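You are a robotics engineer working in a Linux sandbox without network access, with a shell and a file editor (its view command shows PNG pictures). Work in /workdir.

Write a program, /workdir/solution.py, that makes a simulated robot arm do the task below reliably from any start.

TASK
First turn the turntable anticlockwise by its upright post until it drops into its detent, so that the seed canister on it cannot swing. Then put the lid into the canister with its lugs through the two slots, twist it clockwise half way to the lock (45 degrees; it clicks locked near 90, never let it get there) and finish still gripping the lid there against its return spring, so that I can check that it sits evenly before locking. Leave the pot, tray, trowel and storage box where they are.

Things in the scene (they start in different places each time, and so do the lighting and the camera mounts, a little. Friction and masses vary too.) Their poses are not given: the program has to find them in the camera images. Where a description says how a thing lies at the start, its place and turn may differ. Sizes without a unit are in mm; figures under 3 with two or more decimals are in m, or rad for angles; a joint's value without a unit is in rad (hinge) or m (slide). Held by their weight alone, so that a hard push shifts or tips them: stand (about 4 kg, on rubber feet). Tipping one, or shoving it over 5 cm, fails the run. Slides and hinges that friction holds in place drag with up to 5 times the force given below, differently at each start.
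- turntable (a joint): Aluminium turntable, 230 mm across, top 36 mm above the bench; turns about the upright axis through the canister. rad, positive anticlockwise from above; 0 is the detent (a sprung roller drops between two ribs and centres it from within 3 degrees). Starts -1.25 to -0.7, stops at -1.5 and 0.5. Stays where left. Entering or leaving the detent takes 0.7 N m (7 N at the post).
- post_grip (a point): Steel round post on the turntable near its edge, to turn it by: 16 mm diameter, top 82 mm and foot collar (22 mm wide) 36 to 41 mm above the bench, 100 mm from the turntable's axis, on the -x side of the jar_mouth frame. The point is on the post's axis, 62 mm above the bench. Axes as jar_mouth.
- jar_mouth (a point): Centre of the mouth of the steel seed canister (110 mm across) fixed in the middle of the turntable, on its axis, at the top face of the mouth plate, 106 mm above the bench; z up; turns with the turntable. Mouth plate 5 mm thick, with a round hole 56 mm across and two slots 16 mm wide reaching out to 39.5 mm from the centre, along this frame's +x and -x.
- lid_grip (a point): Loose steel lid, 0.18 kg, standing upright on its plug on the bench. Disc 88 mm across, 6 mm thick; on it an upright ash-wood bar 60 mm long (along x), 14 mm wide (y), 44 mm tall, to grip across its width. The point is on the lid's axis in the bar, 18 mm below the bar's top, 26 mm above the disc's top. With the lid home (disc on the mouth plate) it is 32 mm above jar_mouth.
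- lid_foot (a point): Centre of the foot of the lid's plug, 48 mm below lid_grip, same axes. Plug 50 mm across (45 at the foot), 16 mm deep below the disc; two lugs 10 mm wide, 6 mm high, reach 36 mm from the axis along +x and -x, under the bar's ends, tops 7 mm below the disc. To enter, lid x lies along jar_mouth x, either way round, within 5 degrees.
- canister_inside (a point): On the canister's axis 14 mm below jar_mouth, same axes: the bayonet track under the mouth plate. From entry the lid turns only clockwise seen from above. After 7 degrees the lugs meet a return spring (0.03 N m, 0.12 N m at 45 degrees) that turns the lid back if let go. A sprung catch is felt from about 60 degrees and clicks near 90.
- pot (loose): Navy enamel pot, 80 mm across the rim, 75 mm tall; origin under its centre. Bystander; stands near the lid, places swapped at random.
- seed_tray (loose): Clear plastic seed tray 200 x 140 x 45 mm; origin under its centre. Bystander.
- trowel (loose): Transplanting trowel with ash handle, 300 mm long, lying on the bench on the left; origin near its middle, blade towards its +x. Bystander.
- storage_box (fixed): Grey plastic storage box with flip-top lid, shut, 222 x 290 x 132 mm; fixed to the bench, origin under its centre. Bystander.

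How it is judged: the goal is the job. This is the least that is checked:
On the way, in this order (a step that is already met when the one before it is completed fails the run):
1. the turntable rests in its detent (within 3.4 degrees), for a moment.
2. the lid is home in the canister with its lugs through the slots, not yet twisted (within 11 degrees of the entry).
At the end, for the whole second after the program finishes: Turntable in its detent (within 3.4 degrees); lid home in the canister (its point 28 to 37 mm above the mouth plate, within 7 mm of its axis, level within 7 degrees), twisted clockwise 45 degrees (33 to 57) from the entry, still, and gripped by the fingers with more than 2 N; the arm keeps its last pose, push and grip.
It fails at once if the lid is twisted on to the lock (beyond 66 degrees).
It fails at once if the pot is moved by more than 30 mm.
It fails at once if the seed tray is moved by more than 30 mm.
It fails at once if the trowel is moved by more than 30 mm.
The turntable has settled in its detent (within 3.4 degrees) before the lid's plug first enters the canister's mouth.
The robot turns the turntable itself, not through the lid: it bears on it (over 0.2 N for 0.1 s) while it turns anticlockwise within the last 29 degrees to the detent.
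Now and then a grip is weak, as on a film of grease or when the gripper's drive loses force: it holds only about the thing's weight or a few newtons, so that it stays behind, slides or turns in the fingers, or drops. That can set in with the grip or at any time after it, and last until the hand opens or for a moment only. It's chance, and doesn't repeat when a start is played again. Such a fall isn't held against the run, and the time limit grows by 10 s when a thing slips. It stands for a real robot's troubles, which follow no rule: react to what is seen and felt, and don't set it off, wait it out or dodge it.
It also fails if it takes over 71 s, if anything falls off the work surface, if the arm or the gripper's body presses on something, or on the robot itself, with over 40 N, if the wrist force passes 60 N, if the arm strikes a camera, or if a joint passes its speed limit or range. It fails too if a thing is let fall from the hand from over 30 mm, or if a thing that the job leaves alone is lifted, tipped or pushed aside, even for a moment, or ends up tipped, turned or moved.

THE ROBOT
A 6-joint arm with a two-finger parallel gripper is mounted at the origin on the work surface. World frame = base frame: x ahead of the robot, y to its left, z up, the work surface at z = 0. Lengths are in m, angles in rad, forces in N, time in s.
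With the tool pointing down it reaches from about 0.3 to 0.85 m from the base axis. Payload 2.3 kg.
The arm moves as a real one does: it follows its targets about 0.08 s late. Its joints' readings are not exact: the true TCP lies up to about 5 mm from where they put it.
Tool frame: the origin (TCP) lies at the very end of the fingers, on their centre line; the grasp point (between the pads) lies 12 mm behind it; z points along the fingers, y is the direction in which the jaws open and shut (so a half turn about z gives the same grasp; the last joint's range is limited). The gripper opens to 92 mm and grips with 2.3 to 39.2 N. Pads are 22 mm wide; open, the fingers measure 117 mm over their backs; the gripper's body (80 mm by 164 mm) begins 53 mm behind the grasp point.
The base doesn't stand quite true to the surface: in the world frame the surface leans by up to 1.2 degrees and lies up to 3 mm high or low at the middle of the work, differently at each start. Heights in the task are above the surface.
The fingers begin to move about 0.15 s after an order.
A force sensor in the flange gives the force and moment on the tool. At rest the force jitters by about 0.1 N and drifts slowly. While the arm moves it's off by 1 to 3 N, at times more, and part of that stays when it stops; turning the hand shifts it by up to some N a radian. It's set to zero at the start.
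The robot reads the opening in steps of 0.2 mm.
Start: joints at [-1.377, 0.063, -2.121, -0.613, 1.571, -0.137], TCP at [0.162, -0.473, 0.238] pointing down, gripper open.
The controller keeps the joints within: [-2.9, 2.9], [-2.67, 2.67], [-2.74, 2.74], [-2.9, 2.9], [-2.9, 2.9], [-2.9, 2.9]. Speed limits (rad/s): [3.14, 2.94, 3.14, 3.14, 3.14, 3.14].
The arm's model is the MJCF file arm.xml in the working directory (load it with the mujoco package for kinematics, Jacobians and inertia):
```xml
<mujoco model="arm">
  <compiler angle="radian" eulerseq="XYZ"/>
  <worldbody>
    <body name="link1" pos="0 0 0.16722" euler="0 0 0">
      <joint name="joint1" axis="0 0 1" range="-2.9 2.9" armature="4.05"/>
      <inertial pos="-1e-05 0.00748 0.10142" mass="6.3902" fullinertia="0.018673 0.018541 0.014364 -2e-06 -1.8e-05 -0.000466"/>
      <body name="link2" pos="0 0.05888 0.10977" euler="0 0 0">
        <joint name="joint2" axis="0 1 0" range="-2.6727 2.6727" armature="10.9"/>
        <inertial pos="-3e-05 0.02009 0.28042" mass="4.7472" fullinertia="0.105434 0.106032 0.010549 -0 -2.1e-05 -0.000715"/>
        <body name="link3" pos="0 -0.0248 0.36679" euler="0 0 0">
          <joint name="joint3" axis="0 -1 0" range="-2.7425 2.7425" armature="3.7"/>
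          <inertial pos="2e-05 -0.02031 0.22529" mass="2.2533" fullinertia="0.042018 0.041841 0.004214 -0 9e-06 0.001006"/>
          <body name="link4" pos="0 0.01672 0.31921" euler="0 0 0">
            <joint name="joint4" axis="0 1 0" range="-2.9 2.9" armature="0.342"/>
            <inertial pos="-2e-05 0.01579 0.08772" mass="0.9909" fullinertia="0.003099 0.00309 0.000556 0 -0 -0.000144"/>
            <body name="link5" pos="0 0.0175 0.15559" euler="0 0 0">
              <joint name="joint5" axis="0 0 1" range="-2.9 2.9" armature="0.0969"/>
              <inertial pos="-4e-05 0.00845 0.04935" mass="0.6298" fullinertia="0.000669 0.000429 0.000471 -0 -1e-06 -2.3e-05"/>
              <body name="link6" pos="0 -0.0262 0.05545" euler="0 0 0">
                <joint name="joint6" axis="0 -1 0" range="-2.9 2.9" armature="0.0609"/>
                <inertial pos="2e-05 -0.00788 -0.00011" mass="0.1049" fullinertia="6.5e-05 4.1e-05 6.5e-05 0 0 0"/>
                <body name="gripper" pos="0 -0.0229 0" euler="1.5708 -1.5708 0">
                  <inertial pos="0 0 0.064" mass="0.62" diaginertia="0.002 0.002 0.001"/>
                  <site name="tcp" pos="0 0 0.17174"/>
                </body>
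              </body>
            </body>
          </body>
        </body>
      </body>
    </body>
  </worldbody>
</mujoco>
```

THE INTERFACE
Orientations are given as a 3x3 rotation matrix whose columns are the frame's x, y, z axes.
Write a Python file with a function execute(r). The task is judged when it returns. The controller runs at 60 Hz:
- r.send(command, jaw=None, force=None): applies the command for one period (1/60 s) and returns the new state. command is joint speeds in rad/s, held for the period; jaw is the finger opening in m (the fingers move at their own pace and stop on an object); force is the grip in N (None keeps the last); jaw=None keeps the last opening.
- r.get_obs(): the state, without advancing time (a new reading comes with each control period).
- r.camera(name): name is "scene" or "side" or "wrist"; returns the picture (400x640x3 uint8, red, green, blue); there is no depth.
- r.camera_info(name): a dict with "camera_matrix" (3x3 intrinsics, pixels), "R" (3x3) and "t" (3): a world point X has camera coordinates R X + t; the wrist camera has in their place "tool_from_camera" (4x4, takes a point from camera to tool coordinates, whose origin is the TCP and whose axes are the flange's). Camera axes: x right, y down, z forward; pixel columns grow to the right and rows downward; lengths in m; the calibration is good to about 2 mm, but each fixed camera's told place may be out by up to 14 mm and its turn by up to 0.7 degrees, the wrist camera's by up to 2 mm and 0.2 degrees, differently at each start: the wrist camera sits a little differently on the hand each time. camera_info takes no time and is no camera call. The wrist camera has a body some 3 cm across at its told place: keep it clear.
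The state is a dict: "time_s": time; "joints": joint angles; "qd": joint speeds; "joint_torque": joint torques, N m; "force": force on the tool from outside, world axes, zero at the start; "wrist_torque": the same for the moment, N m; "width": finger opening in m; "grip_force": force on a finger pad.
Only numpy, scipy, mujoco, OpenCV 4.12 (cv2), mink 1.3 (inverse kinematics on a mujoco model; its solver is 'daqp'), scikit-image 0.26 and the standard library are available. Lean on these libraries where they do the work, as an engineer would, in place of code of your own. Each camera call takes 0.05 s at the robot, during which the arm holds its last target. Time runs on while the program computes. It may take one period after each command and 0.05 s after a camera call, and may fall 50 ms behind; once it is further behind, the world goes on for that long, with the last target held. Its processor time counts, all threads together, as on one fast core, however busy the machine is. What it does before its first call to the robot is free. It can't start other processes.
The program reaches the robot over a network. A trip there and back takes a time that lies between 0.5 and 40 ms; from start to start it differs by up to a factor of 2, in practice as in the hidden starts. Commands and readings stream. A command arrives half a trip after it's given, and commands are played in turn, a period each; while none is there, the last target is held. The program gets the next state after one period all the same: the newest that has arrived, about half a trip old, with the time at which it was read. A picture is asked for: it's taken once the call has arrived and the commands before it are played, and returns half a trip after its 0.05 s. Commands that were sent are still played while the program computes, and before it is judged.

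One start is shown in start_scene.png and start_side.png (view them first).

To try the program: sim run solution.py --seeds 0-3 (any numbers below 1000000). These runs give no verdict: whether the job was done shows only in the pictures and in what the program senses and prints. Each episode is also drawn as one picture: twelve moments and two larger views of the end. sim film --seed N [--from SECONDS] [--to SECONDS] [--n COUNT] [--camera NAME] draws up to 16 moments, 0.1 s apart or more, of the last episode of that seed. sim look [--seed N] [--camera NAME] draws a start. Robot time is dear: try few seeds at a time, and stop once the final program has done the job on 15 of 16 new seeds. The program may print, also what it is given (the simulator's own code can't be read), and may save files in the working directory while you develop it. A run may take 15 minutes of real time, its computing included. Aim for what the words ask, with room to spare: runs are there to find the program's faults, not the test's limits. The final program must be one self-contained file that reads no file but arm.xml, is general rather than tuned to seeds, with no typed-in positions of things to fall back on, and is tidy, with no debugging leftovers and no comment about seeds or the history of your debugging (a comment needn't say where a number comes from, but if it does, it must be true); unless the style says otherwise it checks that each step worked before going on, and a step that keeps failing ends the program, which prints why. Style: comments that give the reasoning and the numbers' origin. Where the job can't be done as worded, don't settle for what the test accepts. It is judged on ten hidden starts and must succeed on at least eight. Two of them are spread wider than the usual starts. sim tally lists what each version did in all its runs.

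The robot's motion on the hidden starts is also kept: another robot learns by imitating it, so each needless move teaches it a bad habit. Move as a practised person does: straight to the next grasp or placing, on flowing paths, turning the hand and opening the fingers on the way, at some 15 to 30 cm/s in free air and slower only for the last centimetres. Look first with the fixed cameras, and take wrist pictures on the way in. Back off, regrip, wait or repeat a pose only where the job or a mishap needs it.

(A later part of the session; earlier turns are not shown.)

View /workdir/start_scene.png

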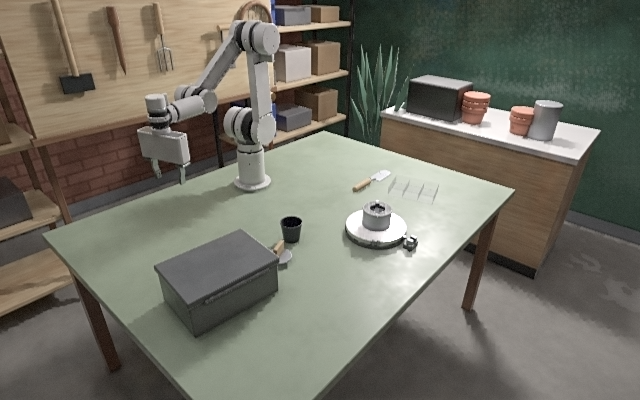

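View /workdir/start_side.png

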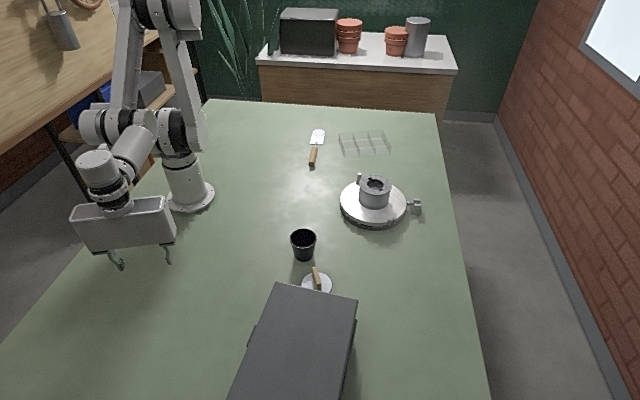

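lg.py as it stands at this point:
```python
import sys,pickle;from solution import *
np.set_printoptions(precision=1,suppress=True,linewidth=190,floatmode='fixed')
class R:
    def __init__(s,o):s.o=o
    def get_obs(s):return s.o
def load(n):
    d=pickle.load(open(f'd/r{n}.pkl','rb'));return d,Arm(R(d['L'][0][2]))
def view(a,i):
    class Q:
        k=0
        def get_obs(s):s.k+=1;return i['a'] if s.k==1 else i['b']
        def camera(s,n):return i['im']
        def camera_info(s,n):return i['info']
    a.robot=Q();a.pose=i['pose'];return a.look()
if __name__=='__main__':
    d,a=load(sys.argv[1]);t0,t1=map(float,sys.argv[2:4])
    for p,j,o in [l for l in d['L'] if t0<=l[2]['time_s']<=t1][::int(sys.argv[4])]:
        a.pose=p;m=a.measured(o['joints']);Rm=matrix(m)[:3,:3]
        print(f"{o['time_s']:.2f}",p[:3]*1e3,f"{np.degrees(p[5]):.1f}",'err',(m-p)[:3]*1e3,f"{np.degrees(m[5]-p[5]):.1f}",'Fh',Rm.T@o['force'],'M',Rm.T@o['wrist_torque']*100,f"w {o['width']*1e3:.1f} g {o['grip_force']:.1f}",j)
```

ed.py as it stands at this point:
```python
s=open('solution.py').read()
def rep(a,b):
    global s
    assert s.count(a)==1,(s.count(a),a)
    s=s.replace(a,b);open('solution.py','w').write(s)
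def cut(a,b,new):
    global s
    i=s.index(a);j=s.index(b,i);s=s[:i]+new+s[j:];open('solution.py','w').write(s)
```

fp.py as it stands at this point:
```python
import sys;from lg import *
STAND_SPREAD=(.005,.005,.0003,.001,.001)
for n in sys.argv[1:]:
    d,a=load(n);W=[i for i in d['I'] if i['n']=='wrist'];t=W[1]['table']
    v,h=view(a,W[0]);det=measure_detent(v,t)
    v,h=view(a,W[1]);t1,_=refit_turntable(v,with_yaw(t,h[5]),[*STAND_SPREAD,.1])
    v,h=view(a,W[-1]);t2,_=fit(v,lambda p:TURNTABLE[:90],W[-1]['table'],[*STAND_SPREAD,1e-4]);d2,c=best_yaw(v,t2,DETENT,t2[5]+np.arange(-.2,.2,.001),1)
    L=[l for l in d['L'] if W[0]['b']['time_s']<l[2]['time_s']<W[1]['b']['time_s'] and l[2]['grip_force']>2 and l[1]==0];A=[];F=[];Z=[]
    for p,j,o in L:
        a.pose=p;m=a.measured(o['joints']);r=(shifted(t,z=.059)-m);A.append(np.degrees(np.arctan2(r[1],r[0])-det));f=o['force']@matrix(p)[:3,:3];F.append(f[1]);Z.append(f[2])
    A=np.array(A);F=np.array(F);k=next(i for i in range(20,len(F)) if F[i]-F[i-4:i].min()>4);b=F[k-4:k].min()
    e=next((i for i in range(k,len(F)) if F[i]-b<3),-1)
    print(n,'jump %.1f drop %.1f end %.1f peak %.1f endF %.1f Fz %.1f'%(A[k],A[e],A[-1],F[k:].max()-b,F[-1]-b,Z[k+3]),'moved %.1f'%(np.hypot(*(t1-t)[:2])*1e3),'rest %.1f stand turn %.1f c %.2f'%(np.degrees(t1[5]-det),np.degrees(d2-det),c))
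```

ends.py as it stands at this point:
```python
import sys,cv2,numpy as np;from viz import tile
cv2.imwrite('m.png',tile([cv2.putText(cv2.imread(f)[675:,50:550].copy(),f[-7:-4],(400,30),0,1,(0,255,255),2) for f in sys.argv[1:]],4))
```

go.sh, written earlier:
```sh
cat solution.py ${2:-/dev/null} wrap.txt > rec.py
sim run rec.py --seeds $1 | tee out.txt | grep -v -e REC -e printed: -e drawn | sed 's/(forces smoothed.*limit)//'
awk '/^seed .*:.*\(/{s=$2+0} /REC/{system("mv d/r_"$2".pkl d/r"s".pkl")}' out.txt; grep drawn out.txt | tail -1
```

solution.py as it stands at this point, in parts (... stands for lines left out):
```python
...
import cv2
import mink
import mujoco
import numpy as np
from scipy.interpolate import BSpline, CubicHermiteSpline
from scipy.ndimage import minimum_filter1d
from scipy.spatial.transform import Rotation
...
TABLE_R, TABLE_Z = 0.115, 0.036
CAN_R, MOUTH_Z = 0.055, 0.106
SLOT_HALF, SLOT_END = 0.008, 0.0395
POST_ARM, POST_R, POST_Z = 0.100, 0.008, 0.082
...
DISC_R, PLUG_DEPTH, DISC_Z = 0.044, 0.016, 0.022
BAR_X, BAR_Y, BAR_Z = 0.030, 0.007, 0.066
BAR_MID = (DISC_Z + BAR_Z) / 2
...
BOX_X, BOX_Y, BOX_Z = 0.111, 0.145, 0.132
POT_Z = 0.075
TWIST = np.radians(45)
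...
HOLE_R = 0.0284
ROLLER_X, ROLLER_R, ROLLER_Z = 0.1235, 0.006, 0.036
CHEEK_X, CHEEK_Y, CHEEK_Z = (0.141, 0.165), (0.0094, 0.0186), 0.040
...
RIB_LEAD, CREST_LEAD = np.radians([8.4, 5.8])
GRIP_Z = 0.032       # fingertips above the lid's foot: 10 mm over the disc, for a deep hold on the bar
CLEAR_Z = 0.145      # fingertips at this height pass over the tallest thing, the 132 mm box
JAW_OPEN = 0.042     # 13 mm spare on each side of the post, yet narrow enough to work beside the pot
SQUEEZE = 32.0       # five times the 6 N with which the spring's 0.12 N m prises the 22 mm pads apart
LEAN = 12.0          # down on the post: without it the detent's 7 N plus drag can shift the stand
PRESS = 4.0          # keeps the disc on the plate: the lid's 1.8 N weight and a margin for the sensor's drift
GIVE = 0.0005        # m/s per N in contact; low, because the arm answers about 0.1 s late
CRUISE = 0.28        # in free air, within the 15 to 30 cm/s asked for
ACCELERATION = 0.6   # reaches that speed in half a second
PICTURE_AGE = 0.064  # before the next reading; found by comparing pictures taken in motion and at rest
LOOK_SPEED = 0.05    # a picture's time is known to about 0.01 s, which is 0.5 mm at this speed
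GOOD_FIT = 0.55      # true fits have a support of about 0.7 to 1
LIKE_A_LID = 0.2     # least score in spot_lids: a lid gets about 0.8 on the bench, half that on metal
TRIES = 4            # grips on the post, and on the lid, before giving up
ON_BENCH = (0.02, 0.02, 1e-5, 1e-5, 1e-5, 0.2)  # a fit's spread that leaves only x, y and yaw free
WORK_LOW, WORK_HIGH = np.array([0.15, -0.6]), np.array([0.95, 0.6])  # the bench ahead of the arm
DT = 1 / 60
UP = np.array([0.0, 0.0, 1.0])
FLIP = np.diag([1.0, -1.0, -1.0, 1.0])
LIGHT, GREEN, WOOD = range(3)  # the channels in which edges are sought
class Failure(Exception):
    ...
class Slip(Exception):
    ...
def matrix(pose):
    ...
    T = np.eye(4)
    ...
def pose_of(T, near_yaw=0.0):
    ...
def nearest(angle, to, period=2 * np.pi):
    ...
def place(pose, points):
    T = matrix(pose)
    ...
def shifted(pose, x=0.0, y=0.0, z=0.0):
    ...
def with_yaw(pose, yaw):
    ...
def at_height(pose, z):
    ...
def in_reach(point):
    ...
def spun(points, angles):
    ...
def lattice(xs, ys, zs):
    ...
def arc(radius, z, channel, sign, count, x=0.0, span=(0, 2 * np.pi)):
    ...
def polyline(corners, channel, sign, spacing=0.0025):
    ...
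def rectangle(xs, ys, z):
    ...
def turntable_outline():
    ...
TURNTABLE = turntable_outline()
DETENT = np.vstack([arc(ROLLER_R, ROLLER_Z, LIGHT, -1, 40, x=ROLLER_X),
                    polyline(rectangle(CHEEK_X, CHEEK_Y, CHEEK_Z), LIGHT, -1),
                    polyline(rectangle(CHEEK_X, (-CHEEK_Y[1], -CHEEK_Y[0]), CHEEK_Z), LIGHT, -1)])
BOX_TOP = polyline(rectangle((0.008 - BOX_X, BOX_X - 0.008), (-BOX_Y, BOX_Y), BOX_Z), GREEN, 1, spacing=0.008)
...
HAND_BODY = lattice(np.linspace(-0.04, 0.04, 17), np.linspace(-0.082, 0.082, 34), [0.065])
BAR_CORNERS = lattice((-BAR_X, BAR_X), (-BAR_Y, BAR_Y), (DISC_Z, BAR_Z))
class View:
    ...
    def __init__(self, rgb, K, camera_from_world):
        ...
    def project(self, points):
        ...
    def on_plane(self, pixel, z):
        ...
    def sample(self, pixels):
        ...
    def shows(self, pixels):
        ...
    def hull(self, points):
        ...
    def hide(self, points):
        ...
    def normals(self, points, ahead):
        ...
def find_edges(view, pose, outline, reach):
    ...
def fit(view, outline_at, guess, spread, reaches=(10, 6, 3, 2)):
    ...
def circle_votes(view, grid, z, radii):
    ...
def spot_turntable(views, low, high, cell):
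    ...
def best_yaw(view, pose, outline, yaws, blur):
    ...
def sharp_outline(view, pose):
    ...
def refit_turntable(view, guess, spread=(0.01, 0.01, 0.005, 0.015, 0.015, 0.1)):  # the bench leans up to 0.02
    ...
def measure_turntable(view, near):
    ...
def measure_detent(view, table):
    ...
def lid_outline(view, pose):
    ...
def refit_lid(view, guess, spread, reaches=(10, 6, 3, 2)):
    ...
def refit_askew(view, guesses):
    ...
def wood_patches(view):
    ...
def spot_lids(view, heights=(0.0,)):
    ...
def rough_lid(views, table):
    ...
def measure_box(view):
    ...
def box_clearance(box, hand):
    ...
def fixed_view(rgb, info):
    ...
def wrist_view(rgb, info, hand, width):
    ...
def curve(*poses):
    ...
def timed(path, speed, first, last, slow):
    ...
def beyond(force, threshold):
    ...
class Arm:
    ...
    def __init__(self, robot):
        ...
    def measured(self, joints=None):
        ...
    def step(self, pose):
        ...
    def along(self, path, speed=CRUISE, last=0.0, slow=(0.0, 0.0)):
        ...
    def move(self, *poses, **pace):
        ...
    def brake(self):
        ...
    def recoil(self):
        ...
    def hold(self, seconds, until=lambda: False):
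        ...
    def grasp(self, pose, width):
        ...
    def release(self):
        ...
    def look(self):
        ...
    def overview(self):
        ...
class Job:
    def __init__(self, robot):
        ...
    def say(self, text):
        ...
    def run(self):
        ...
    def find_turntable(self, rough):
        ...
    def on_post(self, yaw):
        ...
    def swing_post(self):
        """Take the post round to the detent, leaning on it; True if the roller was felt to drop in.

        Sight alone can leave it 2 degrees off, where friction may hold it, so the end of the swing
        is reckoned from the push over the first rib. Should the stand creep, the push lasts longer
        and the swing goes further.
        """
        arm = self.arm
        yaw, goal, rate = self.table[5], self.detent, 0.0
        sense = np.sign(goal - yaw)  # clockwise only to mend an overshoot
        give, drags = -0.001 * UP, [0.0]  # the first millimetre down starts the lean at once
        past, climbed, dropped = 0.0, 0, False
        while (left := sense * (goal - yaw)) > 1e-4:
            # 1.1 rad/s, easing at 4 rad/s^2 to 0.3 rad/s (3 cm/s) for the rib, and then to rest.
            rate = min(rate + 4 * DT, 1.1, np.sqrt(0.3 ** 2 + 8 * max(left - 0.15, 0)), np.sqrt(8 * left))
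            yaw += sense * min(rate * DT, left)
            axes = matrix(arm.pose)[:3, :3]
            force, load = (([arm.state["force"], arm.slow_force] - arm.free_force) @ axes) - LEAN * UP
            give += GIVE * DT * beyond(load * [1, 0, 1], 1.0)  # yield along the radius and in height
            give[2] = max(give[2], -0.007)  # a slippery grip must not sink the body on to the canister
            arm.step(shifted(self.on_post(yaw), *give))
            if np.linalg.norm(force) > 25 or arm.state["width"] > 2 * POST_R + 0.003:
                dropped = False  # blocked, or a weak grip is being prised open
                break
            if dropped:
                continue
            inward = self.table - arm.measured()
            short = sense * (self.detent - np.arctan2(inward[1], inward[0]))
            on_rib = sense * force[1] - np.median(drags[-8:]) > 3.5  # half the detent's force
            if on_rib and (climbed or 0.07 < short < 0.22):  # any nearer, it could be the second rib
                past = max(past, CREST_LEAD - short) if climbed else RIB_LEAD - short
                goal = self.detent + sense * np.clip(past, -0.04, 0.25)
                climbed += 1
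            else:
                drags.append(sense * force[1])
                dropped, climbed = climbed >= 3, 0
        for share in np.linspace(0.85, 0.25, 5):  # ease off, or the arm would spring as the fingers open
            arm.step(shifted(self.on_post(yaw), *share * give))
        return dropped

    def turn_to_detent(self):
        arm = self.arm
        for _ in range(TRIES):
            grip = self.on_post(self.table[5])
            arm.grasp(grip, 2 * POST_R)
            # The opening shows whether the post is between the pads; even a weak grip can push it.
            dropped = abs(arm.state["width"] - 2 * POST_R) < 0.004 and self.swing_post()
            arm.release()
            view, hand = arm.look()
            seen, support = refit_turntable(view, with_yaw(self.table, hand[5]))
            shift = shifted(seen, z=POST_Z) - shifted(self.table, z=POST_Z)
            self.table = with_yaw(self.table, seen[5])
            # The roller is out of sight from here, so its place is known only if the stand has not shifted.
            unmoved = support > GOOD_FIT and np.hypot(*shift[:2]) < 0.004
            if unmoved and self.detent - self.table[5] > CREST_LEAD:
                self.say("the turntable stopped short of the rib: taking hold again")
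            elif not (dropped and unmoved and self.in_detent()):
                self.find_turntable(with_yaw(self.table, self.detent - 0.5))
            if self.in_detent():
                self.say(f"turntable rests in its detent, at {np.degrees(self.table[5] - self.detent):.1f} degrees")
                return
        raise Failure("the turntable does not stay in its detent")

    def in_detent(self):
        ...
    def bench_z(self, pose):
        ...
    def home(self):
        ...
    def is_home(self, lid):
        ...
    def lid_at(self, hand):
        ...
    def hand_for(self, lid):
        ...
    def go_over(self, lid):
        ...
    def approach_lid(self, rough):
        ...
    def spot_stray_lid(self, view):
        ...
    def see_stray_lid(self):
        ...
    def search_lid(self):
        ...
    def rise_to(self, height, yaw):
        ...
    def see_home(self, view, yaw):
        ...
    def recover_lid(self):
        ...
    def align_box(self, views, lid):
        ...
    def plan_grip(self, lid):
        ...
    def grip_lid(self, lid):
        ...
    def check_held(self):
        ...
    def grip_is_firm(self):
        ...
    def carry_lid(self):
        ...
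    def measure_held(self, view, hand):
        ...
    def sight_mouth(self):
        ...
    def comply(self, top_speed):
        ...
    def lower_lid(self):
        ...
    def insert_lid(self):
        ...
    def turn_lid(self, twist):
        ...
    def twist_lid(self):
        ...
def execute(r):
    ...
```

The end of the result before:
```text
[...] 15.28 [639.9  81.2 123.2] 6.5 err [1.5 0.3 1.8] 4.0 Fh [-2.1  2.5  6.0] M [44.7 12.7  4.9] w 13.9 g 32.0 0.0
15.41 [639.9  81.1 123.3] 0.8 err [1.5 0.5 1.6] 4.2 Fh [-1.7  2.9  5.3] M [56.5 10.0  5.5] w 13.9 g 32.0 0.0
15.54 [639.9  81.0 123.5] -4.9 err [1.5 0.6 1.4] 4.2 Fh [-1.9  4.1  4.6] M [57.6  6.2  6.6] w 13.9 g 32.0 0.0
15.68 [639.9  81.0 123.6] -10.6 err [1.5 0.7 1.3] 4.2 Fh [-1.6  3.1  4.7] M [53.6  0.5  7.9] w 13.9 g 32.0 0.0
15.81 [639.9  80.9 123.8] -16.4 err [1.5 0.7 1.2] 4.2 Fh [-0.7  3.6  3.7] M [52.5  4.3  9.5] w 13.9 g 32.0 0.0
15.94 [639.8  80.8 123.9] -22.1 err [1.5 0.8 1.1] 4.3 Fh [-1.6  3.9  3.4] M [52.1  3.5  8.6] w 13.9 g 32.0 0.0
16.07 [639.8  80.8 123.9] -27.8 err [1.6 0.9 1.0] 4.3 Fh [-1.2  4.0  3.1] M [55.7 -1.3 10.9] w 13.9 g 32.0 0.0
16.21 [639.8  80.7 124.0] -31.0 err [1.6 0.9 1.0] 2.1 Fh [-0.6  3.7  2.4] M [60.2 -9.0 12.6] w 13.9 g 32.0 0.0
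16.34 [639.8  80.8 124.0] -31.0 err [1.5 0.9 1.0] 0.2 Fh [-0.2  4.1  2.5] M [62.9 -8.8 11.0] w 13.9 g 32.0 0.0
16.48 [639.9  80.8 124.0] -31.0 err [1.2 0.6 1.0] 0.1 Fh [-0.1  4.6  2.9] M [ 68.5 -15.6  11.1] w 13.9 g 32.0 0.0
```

```bash
cd /workdir; python3 lg.py 24 4.4 6.3 4 | cut -c1-100; python3 lg.py 30 4.6 6.4 4 | cut -c1-100
```

```text
4.40 [434.8  90.6  61.6] -54.5 err [ 0.3 -0.2  1.1] -0.0 Fh [-1.2 -1.8  0.4] M [-34.2  13.2   2.5] w
4.47 [434.8  90.6  61.6] -54.5 err [ 0.4 -0.1  1.4] -0.0 Fh [ 1.3  0.5 -6.8] M [ 15.5 -23.9  -1.6] w
4.53 [434.0  90.0  60.1] -53.9 err [1.3 0.5 2.9] -0.7 Fh [ 0.6 -1.5 -4.4] M [-16.3  -9.9  -1.2] w 15
4.60 [431.7  88.2  59.6] -52.2 err [4.0 2.5 3.4] -1.9 Fh [-4.5 -5.3  4.1] M [-94.6  86.7 -17.9] w 15
4.67 [428.0  85.4  59.1] -49.6 err [7.6 5.3 3.8] -3.3 Fh [-4.9 -0.4  6.2] M [-16.1  80.0 -41.0] w 15
4.73 [423.2  81.1  58.6] -45.9 err [10.5  8.0  4.2] -4.7 Fh [-7.4  0.0 10.7] M [-15.8 140.0 -39.7] w
4.80 [418.0  75.9  58.3] -41.7 err [11.7 10.1  4.4] -5.6 Fh [-7.9  1.8 12.9] M [ 17.8 152.6 -26.1] w
4.87 [413.2  70.3  58.0] -37.5 err [11.5 11.3  4.4] -5.8 Fh [-10.6   2.2  20.0] M [ 20.6 201.3 -23.0
4.93 [408.8  64.4  57.9] -33.3 err [10.7 11.9  4.3] -5.9 Fh [-11.2   2.3  24.1] M [ 31.8 232.5 -18.5
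5.00 [404.7  58.2  57.9] -29.1 err [ 9.9 12.4  4.1] -5.9 Fh [-12.3   3.6  26.4] M [ 43.4 260.8 -13.9
5.07 [401.1  51.8  58.0] -24.9 err [ 9.1 12.8  3.8] -5.8 Fh [-13.1   3.0  26.7] M [ 56.2 270.5  -8.7
5.13 [397.9  45.0  58.2] -20.7 err [ 8.2 13.0  3.4] -5.8 Fh [-11.2   3.9  24.6] M [ 69.5 233.6  -1.9
5.20 [395.2  38.1  58.4] -16.4 err [ 7.3 13.0  3.1] -5.8 Fh [-7.7  4.1 18.8] M [ 84.4 166.8   7.2] w
5.27 [393.2  31.7  58.6] -12.7 err [ 6.3 12.3  2.8] -5.4 Fh [-4.3  4.8 13.2] M [99.6 91.3 15.8] w 15
5.33 [392.1  27.0  58.6] -10.0 err [5.0 9.8 2.6] -4.2 Fh [0.6 4.5 7.0] M [114.4  11.6  27.9] w 15.2 
5.40 [391.6  24.1  58.6] -8.4 err [4.0 6.8 2.6] -2.8 Fh [2.6 4.5 4.1] M [128.7 -24.5  38.0] w 15.2 g
5.47 [391.4  22.1  58.5] -7.2 err [3.5 5.0 2.6] -1.8 Fh [1.3 6.0 2.9] M [138.9 -17.1  44.0] w 15.2 g
5.53 [391.2  20.1  58.3] -6.1 err [3.4 4.8 2.8] -1.6 Fh [0.7 7.7 1.2] M [177.9  -6.2  38.6] w 15.2 g
5.60 [391.0  18.0  58.0] -4.9 err [3.4 6.0 3.0] -1.5 Fh [ 0.3 11.7  2.5] M [242.0  12.7  17.3] w 15.
5.67 [390.9  16.0  57.8] -3.8 err [3.3 6.2 3.2] -1.4 Fh [-3.7 10.0  9.0] M [207.9  86.6  18.0] w 15.
5.73 [390.8  14.0  57.6] -2.7 err [3.2 5.9 3.3] -1.4 Fh [-6.9  7.5 15.3] M [180.7 146.1  21.8] w 15.
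5.80 [390.6  11.9  57.5] -1.5 err [3.1 5.6 3.3] -1.4 Fh [-8.5  6.9 19.0] M [158.4 186.9  28.7] w 15.
5.87 [390.5   9.9  57.5] -0.4 err [3.1 5.3 3.2] -1.4 Fh [-8.6  5.7 19.7] M [138.0 187.3  35.0] w 15.
5.93 [390.7   9.2  57.9] 0.0 err [2.8 3.6 2.8] -0.6 Fh [-7.5  4.1 18.0] M [115.6 155.5  41.6] w 15.2
6.00 [392.2   9.2  59.1] 0.0 err [1.3 1.6 1.6] -0.0 Fh [0.0 0.2 8.0] M [54.9 10.1 35.7] w 15.2 g 32.
6.07 [392.4   9.2  59.2] 0.0 err [1.1 1.1 1.4] 0.1 Fh [-5.1  0.7 12.0] M [ 59.1 105.3  37.2] w 15.2 
6.13 [392.4   9.2  59.2] 0.0 err [1.1 1.1 1.5] 0.1 Fh [-3.2  0.2 -0.5] M [52.1 63.6 38.3] w 15.2 g 3
6.20 [392.4   9.2  59.2] 0.0 err [1.1 0.9 1.6] 0.1 Fh [ 0.4 -2.2 -0.3] M [-0.9 -0.3  5.9] w 16.4 g 0
6.27 [392.4   9.2  59.2] 0.0 err [1.3 0.5 1.7] 0.1 Fh [ 0.6 -1.7 -0.0] M [-0.8 -0.2  5.9] w 22.3 g 0
4.60 [440.1 111.3  55.4] -43.5 err [-1.2  0.1 -0.5] 0.0 Fh [-0.0 -0.3 -0.1] M [2.3 1.7 0.2] w 29.8 g
4.67 [440.1 111.3  55.4] -43.5 err [-0.0  0.2  0.8] 0.0 Fh [-0.2 -0.6  0.3] M [1.7 1.3 1.8] w 21.4 g
4.73 [440.1 111.2  54.3] -43.4 err [0.3 0.3 2.2] -0.1 Fh [-0.8  0.1 -5.1] M [21.8  8.7 -4.2] w 15.2 
4.80 [439.0 110.1  53.8] -42.5 err [1.3 1.4 2.6] -0.9 Fh [-3.7 -2.4  1.8] M [-37.8  65.0  -6.3] w 15
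4.87 [436.8 107.6  53.4] -40.6 err [4.0 4.2 2.9] -2.3 Fh [-12.0  -4.8  13.1] M [-90.1 221.3 -27.6] w
4.93 [433.4 103.8  53.2] -37.7 err [7.0 7.6 3.2] -3.8 Fh [-11.2   0.6  12.9] M [  1.1 203.9 -25.0] w
5.00 [429.2  98.4  53.1] -33.8 err [ 9.1 10.6  3.2] -5.3 Fh [-14.8   1.1  18.6] M [ -9.1 276.4 -36.8
5.07 [425.0  92.3  53.1] -29.6 err [ 9.7 12.4  3.1] -6.2 Fh [-15.8   0.9  23.6] M [ -9.4 298.6 -38.9
5.13 [421.2  85.9  53.2] -25.4 err [ 9.1 12.9  2.9] -6.4 Fh [-13.5   0.4  23.1] M [ -0.8 255.5 -31.5
5.20 [417.9  79.2  53.5] -21.2 err [ 8.1 12.9  2.6] -6.5 Fh [-11.5   1.2  21.6] M [ 13.6 202.0 -20.4
5.27 [415.2  72.3  53.8] -17.0 err [ 7.2 12.8  2.3] -6.5 Fh [-7.9  1.3 17.4] M [ 32.4 150.5 -13.8] w
5.33 [413.0  65.1  54.1] -12.8 err [ 6.3 12.8  2.1] -6.6 Fh [-5.1  1.7 13.0] M [46.8 87.2 -6.7] w 15
5.40 [411.5  58.7  54.2] -9.1 err [ 5.2 11.8  2.0] -6.0 Fh [-1.2  1.8  8.5] M [63.0 31.8 -0.2] w 15.
5.47 [410.8  54.1  54.3] -6.5 err [4.1 9.1 2.0] -4.7 Fh [1.5 2.1 5.2] M [ 76.8 -18.7   8.9] w 15.2 g
5.53 [410.5  51.3  54.3] -4.9 err [3.2 5.9 2.1] -3.2 Fh [1.4 2.8 4.2] M [ 86.4 -30.0  17.8] w 15.2 g
5.60 [410.4  49.3  54.1] -3.8 err [2.9 4.0 2.2] -2.2 Fh [-0.4  2.7  5.8] M [94.4 -1.5 21.4] w 15.2 g
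5.67 [410.3  47.2  54.0] -2.6 err [2.7 3.8 2.3] -1.9 Fh [-0.7  6.2  4.7] M [163.7   8.5  12.9] w 15.
5.73 [410.3  45.2  53.8] -1.5 err [2.7 5.1 2.5] -1.8 Fh [-1.9 10.4  5.4] M [215.9  30.0  -6.1] w 15.
5.80 [410.2  43.1  53.7] -0.4 err [2.6 5.2 2.6] -1.7 Fh [-5.1  6.7  9.7] M [166.2  79.8  -3.8] w 15.
5.87 [410.2  41.1  53.6] 0.8 err [2.5 4.9 2.7] -1.7 Fh [-7.2  5.5 14.0] M [135.5 120.2  -0.2] w 15.2
5.93 [410.2  39.0  53.6] 1.9 err [2.5 4.6 2.7] -1.7 Fh [-8.4  4.2 16.6] M [110.2 147.9   5.9] w 15.2
6.00 [410.1  37.1  53.6] 3.0 err [2.6 4.1 2.7] -1.6 Fh [-8.1  2.5 17.4] M [ 88.8 145.4  11.0] w 15.2
6.07 [410.9  36.9  54.3] 3.2 err [1.8 2.0 2.0] -0.7 Fh [-6.9  0.7 16.1] M [ 68.4 118.4  17.4] w 15.2
6.13 [412.3  37.0  55.5] 3.2 err [0.4 0.3 0.9] -0.2 Fh [-6.2  0.1 14.2] M [ 58.2 101.9  27.3] w 15.2
6.20 [412.3  37.0  55.5] 3.2 err [0.4 0.1 1.0] -0.0 Fh [-7.6  0.1 12.3] M [ 54.2 124.9  24.1] w 15.2
6.27 [412.3  37.0  55.5] 3.2 err [0.4 0.0 1.1] 0.0 Fh [-5.9 -0.2  1.6] M [52.7 94.7 23.0] w 15.2 g 3
6.33 [412.3  37.0  55.5] 3.2 err [ 0.5 -0.1  1.2] 0.0 Fh [-0.1 -1.9  0.2] M [ 2.8 -4.4  2.6] w 16.8 
6.40 [412.3  37.0  55.5] 3.2 err [ 0.8 -0.3  1.3] 0.0 Fh [-0.6 -1.0 -0.2] M [ 3.7 -0.6  2.2] w 23.4
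```

```bash
cd /workdir; python3 - <<'E'
from ed import *
rep("# 1.1 rad/s, easing at 4 rad/s^2 to 0.3 rad/s (3 cm/s) for the rib, and then to rest.","# 0.7 rad/s (faster, the lagging arm cuts inside the arc and loads the post), easing\n            # at 4 rad/s^2 to 0.3 rad/s for the rib, and then to rest.")
rep("4 * DT, 1.1,","4 * DT, 0.7,")
E
bash go.sh 23-24; bash go.sh 30; python3 fp.py 23 24 30; python3 lg.py 24 4.5 6.4 7 | cut -c1-100
```

```text
seed 23: ran (19.38 s, 0.1 s of it while the program computed)
  peaks : {'wrist_N': 16.08, 'joint_speed': 0.31}
      3.5 s  turntable seen at -51.0 degrees
      7.3 s  turntable rests in its detent, at 0.4 degrees
     16.5 s  lid bears -1.1 mm above its expected seat
     18.0 s  lid twisted 43.2 degrees, -1.2 mm above its seat, gripped with 32 N
     18.1 s  done: holding the lid half way to the lock
seed 24: ran (17.02 s, 0.09 s of it while the program computed)
  peaks : {'wrist_N': 25.85, 'joint_speed': 0.37}
      2.8 s  turntable seen at -54.5 degrees
      6.7 s  turntable rests in its detent, at -0.1 degrees
     14.1 s  lid bears -1.6 mm above its expected seat
     15.7 s  lid twisted 42.6 degrees, -0.8 mm above its seat, gripped with 32 N
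     15.7 s  done: holding the lid half way to the lock
2 run
seed 24 drawn, picture: /workdir/pics/film_78_24.png
seed 30: ran (17.49 s, 0.06 s of it while the program computed)
  peaks : {'wrist_N': 25.12, 'joint_speed': 0.46}
      3.0 s  turntable seen at -46.9 degrees
      6.7 s  turntable rests in its detent, at -0.0 degrees
     14.6 s  lid bears -0.9 mm above its expected seat
     16.1 s  lid twisted 44.0 degrees, -0.2 mm above its seat, gripped with 32 N
     16.2 s  done: holding the lid half way to the lock
1 run
seed 30 drawn, picture: /workdir/pics/film_79_30.png
23 jump -8.7 drop -6.1 end -1.5 peak 8.5 endF -1.3 Fz 3.6 moved 0.1 rest 0.5 stand turn -0.0 c 0.25
24 jump -8.9 drop -7.1 end -0.9 peak 8.0 endF -3.1 Fz 14.4 moved 3.1 rest 0.3 stand turn -0.1 c 0.24
30 jump -8.2 drop -5.5 end -0.6 peak 8.9 endF -2.6 Fz 14.7 moved 1.2 rest 0.3 stand turn -0.1 c 0.42
4.50 [434.6  90.4  60.4] -54.3 err [0.7 0.0 2.7] -0.2 Fh [ 1.5 -0.4 -6.8] M [  4.6 -23.3  -2.6] w 15
4.62 [430.9  87.6  59.4] -51.7 err [4.9 3.2 3.5] -2.2 Fh [-5.6 -5.5  6.6] M [-103.9  105.7  -23.7] w
4.73 [424.6  82.5  58.7] -47.0 err [9.0 6.7 4.1] -3.6 Fh [-7.1 -0.1 11.2] M [-15.8 135.0 -37.7] w 15
4.85 [418.7  76.8  58.3] -42.3 err [8.8 7.4 4.2] -3.7 Fh [-8.8  0.1 20.0] M [-12.6 174.7 -34.7] w 15
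4.97 [413.1  70.8  58.3] -37.6 err [8.5 8.0 4.0] -3.7 Fh [-10.7   1.3  23.3] M [ -4.7 223.2 -32.6] w
5.08 [408.0  64.3  58.5] -33.0 err [8.0 8.2 3.6] -3.7 Fh [-9.4  1.1 20.6] M [  9.1 189.9 -27.5] w 15
5.20 [403.3  57.4  58.7] -28.3 err [7.3 8.2 3.2] -3.7 Fh [-5.0  1.6 14.6] M [ 26.7 114.5 -16.0] w 15
5.32 [399.4  50.1  58.7] -23.6 err [6.6 8.2 3.0] -3.7 Fh [-2.0  2.2  9.6] M [46.3 62.0 -5.8] w 15.2 
5.43 [396.3  42.4  58.6] -18.9 err [5.8 8.2 3.0] -3.7 Fh [-1.3  2.8  5.2] M [65.1 34.4  1.1] w 15.2 
5.55 [393.9  34.4  58.2] -14.3 err [5.1 8.4 3.2] -3.7 Fh [-2.6  3.1  5.2] M [78.3 47.7  7.4] w 15.2 
5.67 [392.1  26.6  57.8] -9.8 err [4.4 8.4 3.4] -3.5 Fh [-5.8  3.7 12.9] M [ 88.6 129.3  11.6] w 15.
5.78 [391.3  22.4  57.7] -7.4 err [3.6 5.2 3.3] -1.9 Fh [-7.2  3.5 17.7] M [ 98.6 158.4  20.2] w 15.
5.90 [390.7  18.9  57.8] -5.4 err [3.7 5.6 3.2] -1.5 Fh [-5.7 12.2 14.4] M [235.5 119.5   4.5] w 15.
6.02 [390.2  15.3  57.8] -3.4 err [3.8 5.6 3.1] -1.4 Fh [-2.7  6.9 11.3] M [155.7  71.9   9.4] w 15.
6.13 [389.9  11.7  57.8] -1.4 err [3.6 5.1 3.1] -1.4 Fh [-1.0  3.8  8.3] M [116.1  32.7  21.7] w 15.
6.25 [390.3   9.2  58.0] -0.0 err [3.0 3.5 2.8] -0.8 Fh [0.2 1.9 6.7] M [80.5 14.3 30.7] w 15.2 g 32
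6.37 [392.4   9.2  59.2] -0.0 err [0.9 1.2 1.5] 0.1 Fh [-2.4  0.6 11.8] M [64.4 58.0 41.3] w 15.2 g
```

```bash
cd /workdir; python3 - <<'E'
from ed import *
rep("            give += GIVE * DT * beyond(load * [1, 0, 1], 1.0)  # yield along the radius and in height","            # Yield along the radius and in height, at half the usual rate as the clamped post is stiff.\n            give += GIVE / 2 * DT * beyond(load * [1, 0, 1], 1.0)")
rep("np.hypot(*shift[:2]) < 0.004","np.hypot(*shift[:2]) < 0.005")
E
bash go.sh 23-24; python3 fp.py 23 24; python3 lg.py 24 4.5 6.4 10 | cut -c1-90;python3 lg.py 23 5.2 7 10 | cut -c1-90
```

```text
seed 23: ran (19.36 s, 0.09 s of it while the program computed)
  peaks : {'wrist_N': 16.16, 'joint_speed': 0.31}
      3.5 s  turntable seen at -51.0 degrees
      7.2 s  turntable rests in its detent, at 0.5 degrees
     16.5 s  lid bears -0.9 mm above its expected seat
     18.0 s  lid twisted 43.2 degrees, -1.2 mm above its seat, gripped with 32 N
     18.0 s  done: holding the lid half way to the lock
seed 24: ran (17.03 s, 0.08 s of it while the program computed)
  peaks : {'wrist_N': 24.33, 'joint_speed': 0.37}
      2.8 s  turntable seen at -54.5 degrees
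      6.7 s  turntable rests in its detent, at -0.1 degrees
     14.2 s  lid bears -1.7 mm above its expected seat
     15.7 s  lid twisted 42.7 degrees, -0.7 mm above its seat, gripped with 32 N
     15.7 s  done: holding the lid half way to the lock
2 run
seed 24 drawn, picture: /workdir/pics/film_81_24.png
23 jump -8.6 drop -6.2 end -1.5 peak 8.2 endF -1.4 Fz 6.3 moved 0.1 rest 0.5 stand turn -0.0 c 0.26
24 jump -8.9 drop -7.1 end -0.9 peak 8.4 endF -2.8 Fz 9.0 moved 3.1 rest 0.3 stand turn -0.1 c 0.25
4.51 [434.3  90.3  60.4] -54.1 err [1.0 0.2 2.6] -0.4 Fh [ 1.4 -0.8 -6.7] M [ -2.3 -20.9  
4.67 [427.3  84.8  59.6] -49.0 err [7.7 5.5 3.3] -3.3 Fh [-3.5  0.1  2.7] M [  0.7  50.0 -
4.84 [418.9  76.7  59.0] -42.3 err [8.2 7.2 3.5] -3.7 Fh [-6.3  0.7 15.1] M [ -0.1 136.2 -
5.01 [411.3  67.8  58.7] -35.6 err [7.5 8.1 3.5] -3.7 Fh [-10.2   2.1  18.9] M [ 11.3 209.
5.17 [404.7  58.0  58.6] -28.9 err [6.7 8.7 3.3] -3.7 Fh [-11.8   1.5  20.1] M [ 26.0 239.
5.34 [399.3  47.6  58.7] -22.3 err [5.8 8.8 3.0] -3.7 Fh [-10.9   2.1  19.6] M [ 46.5 223.
5.51 [395.1  36.5  58.7] -15.6 err [4.8 8.8 2.7] -3.7 Fh [-8.4  3.3 13.3] M [ 69.9 158.8  
5.67 [392.4  25.6  58.6] -9.3 err [3.8 8.1 2.6] -3.3 Fh [-4.2  3.9  6.2] M [89.1 82.9 12.3
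5.84 [391.5  20.3  58.4] -6.2 err [2.9 4.6 2.6] -1.6 Fh [-4.9  5.3  8.6] M [127.3 103.0  2
6.01 [391.0  15.2  58.2] -3.4 err [2.9 5.7 2.7] -1.4 Fh [-5.0  6.8 10.2] M [157.5 112.8  1
6.17 [390.7  10.1  58.0] -0.5 err [2.8 5.0 2.7] -1.4 Fh [-6.1  3.0 10.9] M [101.9 117.6  2
6.34 [392.5   9.2  59.3] 0.0 err [0.8 1.3 1.4] 0.0 Fh [-3.2  0.9 10.7] M [65.8 72.1 40.7] 
5.20 [535.4 268.9  61.8] -66.0 err [2.0 0.9 2.1] -0.9 Fh [-2.1 -0.5 -2.2] M [-18.3  26.4  
5.37 [526.3 264.3  61.2] -60.1 err [8.6 4.4 2.6] -3.7 Fh [-3.6  0.6  6.3] M [-18.2  45.2 -
5.53 [516.5 258.0  60.9] -53.5 err [7.9 5.2 2.9] -3.9 Fh [-3.6  1.2  7.2] M [ -8.3  46.5 -
5.70 [507.4 250.6  60.6] -46.8 err [7.5 6.1 3.1] -3.9 Fh [-5.8  1.2  8.8] M [-10.8  66.6 -
5.87 [499.3 242.2  60.4] -40.1 err [7.0 6.9 3.2] -3.9 Fh [-6.4  0.8 11.0] M [-13.3  86.3 -
6.03 [492.1 232.9  60.3] -33.4 err [6.4 7.5 3.2] -3.9 Fh [-8.0  1.2 12.8] M [-11.3 104.1 -
6.20 [486.0 222.9  60.3] -26.7 err [5.8 8.0 3.2] -3.9 Fh [-8.2  2.1 14.1] M [ -7.1 116.2 -
6.37 [482.9 217.0  60.4] -23.0 err [3.6 4.4 3.2] -1.9 Fh [-5.9  2.7 13.0] M [  4.8  75.0 -
6.53 [480.9 212.4  60.4] -20.1 err [3.9 5.0 3.2] -1.7 Fh [-6.4  8.3  9.0] M [100.6  67.1 -
6.70 [479.1 207.7  60.3] -17.3 err [3.7 4.9 3.3] -1.6 Fh [-6.9  4.6 13.1] M [ 23.7  83.7 -
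6.87 [479.6 205.4  62.2] -16.1 err [1.5 2.1 1.4] -0.3 Fh [-8.2  1.5 15.0] M [-27.6  93.7
```

```bash
cd /workdir; for s in 200-207 208-215; do sim run solution.py --seeds $s | grep -v -e printed: -e drawn | sed 's/(forces smoothed.*limit)//'; done; python3 ends.py pics/film_*_2[01][0-9].png
```

View /workdir/m.png

```text
seed 200: ran (17.72 s, 0.17 s of it while the program computed)
  peaks : {'wrist_N': 22.19, 'joint_speed': 0.49}
      3.1 s  turntable seen at -53.9 degrees
      7.0 s  turntable rests in its detent, at -0.1 degrees
     14.8 s  lid bears 0.9 mm above its expected seat
     16.4 s  lid twisted 43.8 degrees, 0.3 mm above its seat, gripped with 32 N
     16.4 s  done: holding the lid half way to the lock
seed 201: ran (18.1 s, 0.09 s of it while the program computed)
  peaks : {'wrist_N': 17.73, 'joint_speed': 0.46}
      3.3 s  turntable seen at -50.2 degrees
      7.0 s  turntable rests in its detent, at 0.2 degrees
     15.2 s  lid bears -0.6 mm above its expected seat
     16.7 s  lid twisted 44.6 degrees, 0.0 mm above its seat, gripped with 32 N
     16.8 s  done: holding the lid half way to the lock
seed 202: ran (18.41 s, 0.16 s of it while the program computed)
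  peaks : {'wrist_N': 24.47, 'joint_speed': 0.27}
      2.9 s  turntable seen at -62.1 degrees
      7.1 s  turntable rests in its detent, at -0.0 degrees
     15.5 s  lid bears -1.3 mm above its expected seat
     17.1 s  lid twisted 44.7 degrees, -0.3 mm above its seat, gripped with 32 N
     17.1 s  done: holding the lid half way to the lock
seed 203: ran (18.73 s, 0.09 s of it while the program computed)
  peaks : {'wrist_N': 18.35, 'joint_speed': 0.25}
      3.6 s  turntable seen at -61.8 degrees
      7.7 s  turntable rests in its detent, at -0.1 degrees
     15.8 s  lid bears -4.1 mm above its expected seat
     17.4 s  lid twisted 42.8 degrees, -0.4 mm above its seat, gripped with 21 N
     17.4 s  done: holding the lid half way to the lock
seed 204: ran (19.57 s, 0.09 s of it while the program computed)
  peaks : {'wrist_N': 18.43, 'joint_speed': 0.55}
      3.7 s  turntable seen at -71.2 degrees
      8.0 s  turntable rests in its detent, at 0.0 degrees
     16.7 s  lid bears -1.5 mm above its expected seat
     18.2 s  lid twisted 42.4 degrees, -1.7 mm above its seat, gripped with 32 N
     18.2 s  done: holding the lid half way to the lock
seed 205: ran (19.43 s, 0.09 s of it while the program computed)
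  peaks : {'wrist_N': 16.43, 'joint_speed': 0.51}
      3.6 s  turntable seen at -58.6 degrees
      7.5 s  turntable rests in its detent, at -0.2 degrees
     16.5 s  lid bears -0.9 mm above its expected seat
     18.1 s  lid twisted 42.4 degrees, 0.1 mm above its seat, gripped with 32 N
     18.1 s  done: holding the lid half way to the lock
seed 206: ran (17.93 s, 0.09 s of it while the program computed)
  peaks : {'wrist_N': 17.24, 'joint_speed': 0.29}
      3.6 s  turntable seen at -43.6 degrees
      7.2 s  turntable rests in its detent, at 0.6 degrees
     15.1 s  lid bears -1.0 mm above its expected seat
     16.6 s  lid twisted 42.5 degrees, -0.9 mm above its seat, gripped with 32 N
     16.6 s  done: holding the lid half way to the lock
seed 207: ran (18.54 s, 0.1 s of it while the program computed)
  peaks : {'wrist_N': 14.48, 'joint_speed': 0.35}
      3.7 s  turntable seen at -45.7 degrees
      7.4 s  turntable rests in its detent, at 0.3 degrees
     15.6 s  lid bears -0.7 mm above its expected seat
     17.2 s  lid twisted 42.6 degrees, -1.9 mm above its seat, gripped with 32 N
     17.2 s  done: holding the lid half way to the lock
8 run
seed 208: ran (18.26 s, 0.08 s of it while the program computed)
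  peaks : {'wrist_N': 15.75, 'joint_speed': 0.5}
      3.8 s  turntable seen at -42.8 degrees
      7.3 s  turntable rests in its detent, at -0.1 degrees
     15.4 s  lid bears 0.5 mm above its expected seat
     16.9 s  lid twisted 42.7 degrees, 0.2 mm above its seat, gripped with 32 N
     16.9 s  done: holding the lid half way to the lock
seed 209: ran (19.03 s, 0.09 s of it while the program computed)
  peaks : {'wrist_N': 17.19, 'joint_speed': 0.4}
      3.4 s  turntable seen at -67.7 degrees
      7.5 s  turntable rests in its detent, at 0.4 degrees
     16.1 s  lid bears -0.4 mm above its expected seat
     17.7 s  lid twisted 45.2 degrees, -1.5 mm above its seat, gripped with 32 N
     17.7 s  done: holding the lid half way to the lock
seed 210: ran (19.72 s, 0.08 s of it while the program computed)
  peaks : {'wrist_N': 17.67, 'joint_speed': 0.26}
      3.6 s  turntable seen at -71.0 degrees
      7.8 s  turntable rests in its detent, at 0.2 degrees
     16.8 s  lid bears -0.7 mm above its expected seat
     18.4 s  lid twisted 42.4 degrees, 0.0 mm above its seat, gripped with 32 N
     18.4 s  done: holding the lid half way to the lock
seed 211: ran (17.83 s, 0.1 s of it while the program computed)
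  peaks : {'wrist_N': 14.56, 'joint_speed': 0.71}
      3.4 s  turntable seen at -61.1 degrees
      7.5 s  turntable rests in its detent, at -0.1 degrees
     14.9 s  lid bears -0.7 mm above its expected seat
     16.5 s  lid twisted 45.3 degrees, 0.5 mm above its seat, gripped with 32 N
     16.5 s  done: holding the lid half way to the lock
seed 212: ran (17.22 s, 0.06 s of it while the program computed)
  peaks : {'wrist_N': 37.36, 'joint_speed': 0.35}
      3.0 s  turntable seen at -66.0 degrees
      7.2 s  turntable rests in its detent, at -0.4 degrees
     14.3 s  lid bears -0.7 mm above its expected seat
     15.9 s  lid twisted 45.6 degrees, -0.4 mm above its seat, gripped with 32 N
     15.9 s  done: holding the lid half way to the lock
seed 213: ran (18.38 s, 0.08 s of it while the program computed)
  peaks : {'wrist_N': 15.96, 'joint_speed': 0.34}
      3.6 s  turntable seen at -59.6 degrees
      7.7 s  turntable rests in its detent, at 0.1 degrees
     15.5 s  lid bears 1.3 mm above its expected seat
     17.0 s  lid twisted 43.0 degrees, -0.4 mm above its seat, gripped with 32 N
     17.1 s  done: holding the lid half way to the lock
seed 214: ran (16.94 s, 0.07 s of it while the program computed)
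  peaks : {'wrist_N': 16.54, 'joint_speed': 0.53}
      3.1 s  turntable seen at -57.5 degrees
      7.0 s  turntable rests in its detent, at -0.3 degrees
     14.1 s  lid bears -1.0 mm above its expected seat
     15.6 s  lid twisted 45.2 degrees, -0.5 mm above its seat, gripped with 32 N
     15.6 s  done: holding the lid half way to the lock
seed 215: ran (16.62 s, 0.08 s of it while the program computed)
  peaks : {'wrist_N': 19.7, 'joint_speed': 0.4}
      2.9 s  turntable seen at -55.1 degrees
      6.8 s  turntable rests in its detent, at 0.0 degrees
     13.7 s  lid bears -0.6 mm above its expected seat
     15.3 s  lid twisted 44.5 degrees, -0.6 mm above its seat, gripped with 32 N
     15.3 s  done: holding the lid half way to the lock
8 run
```

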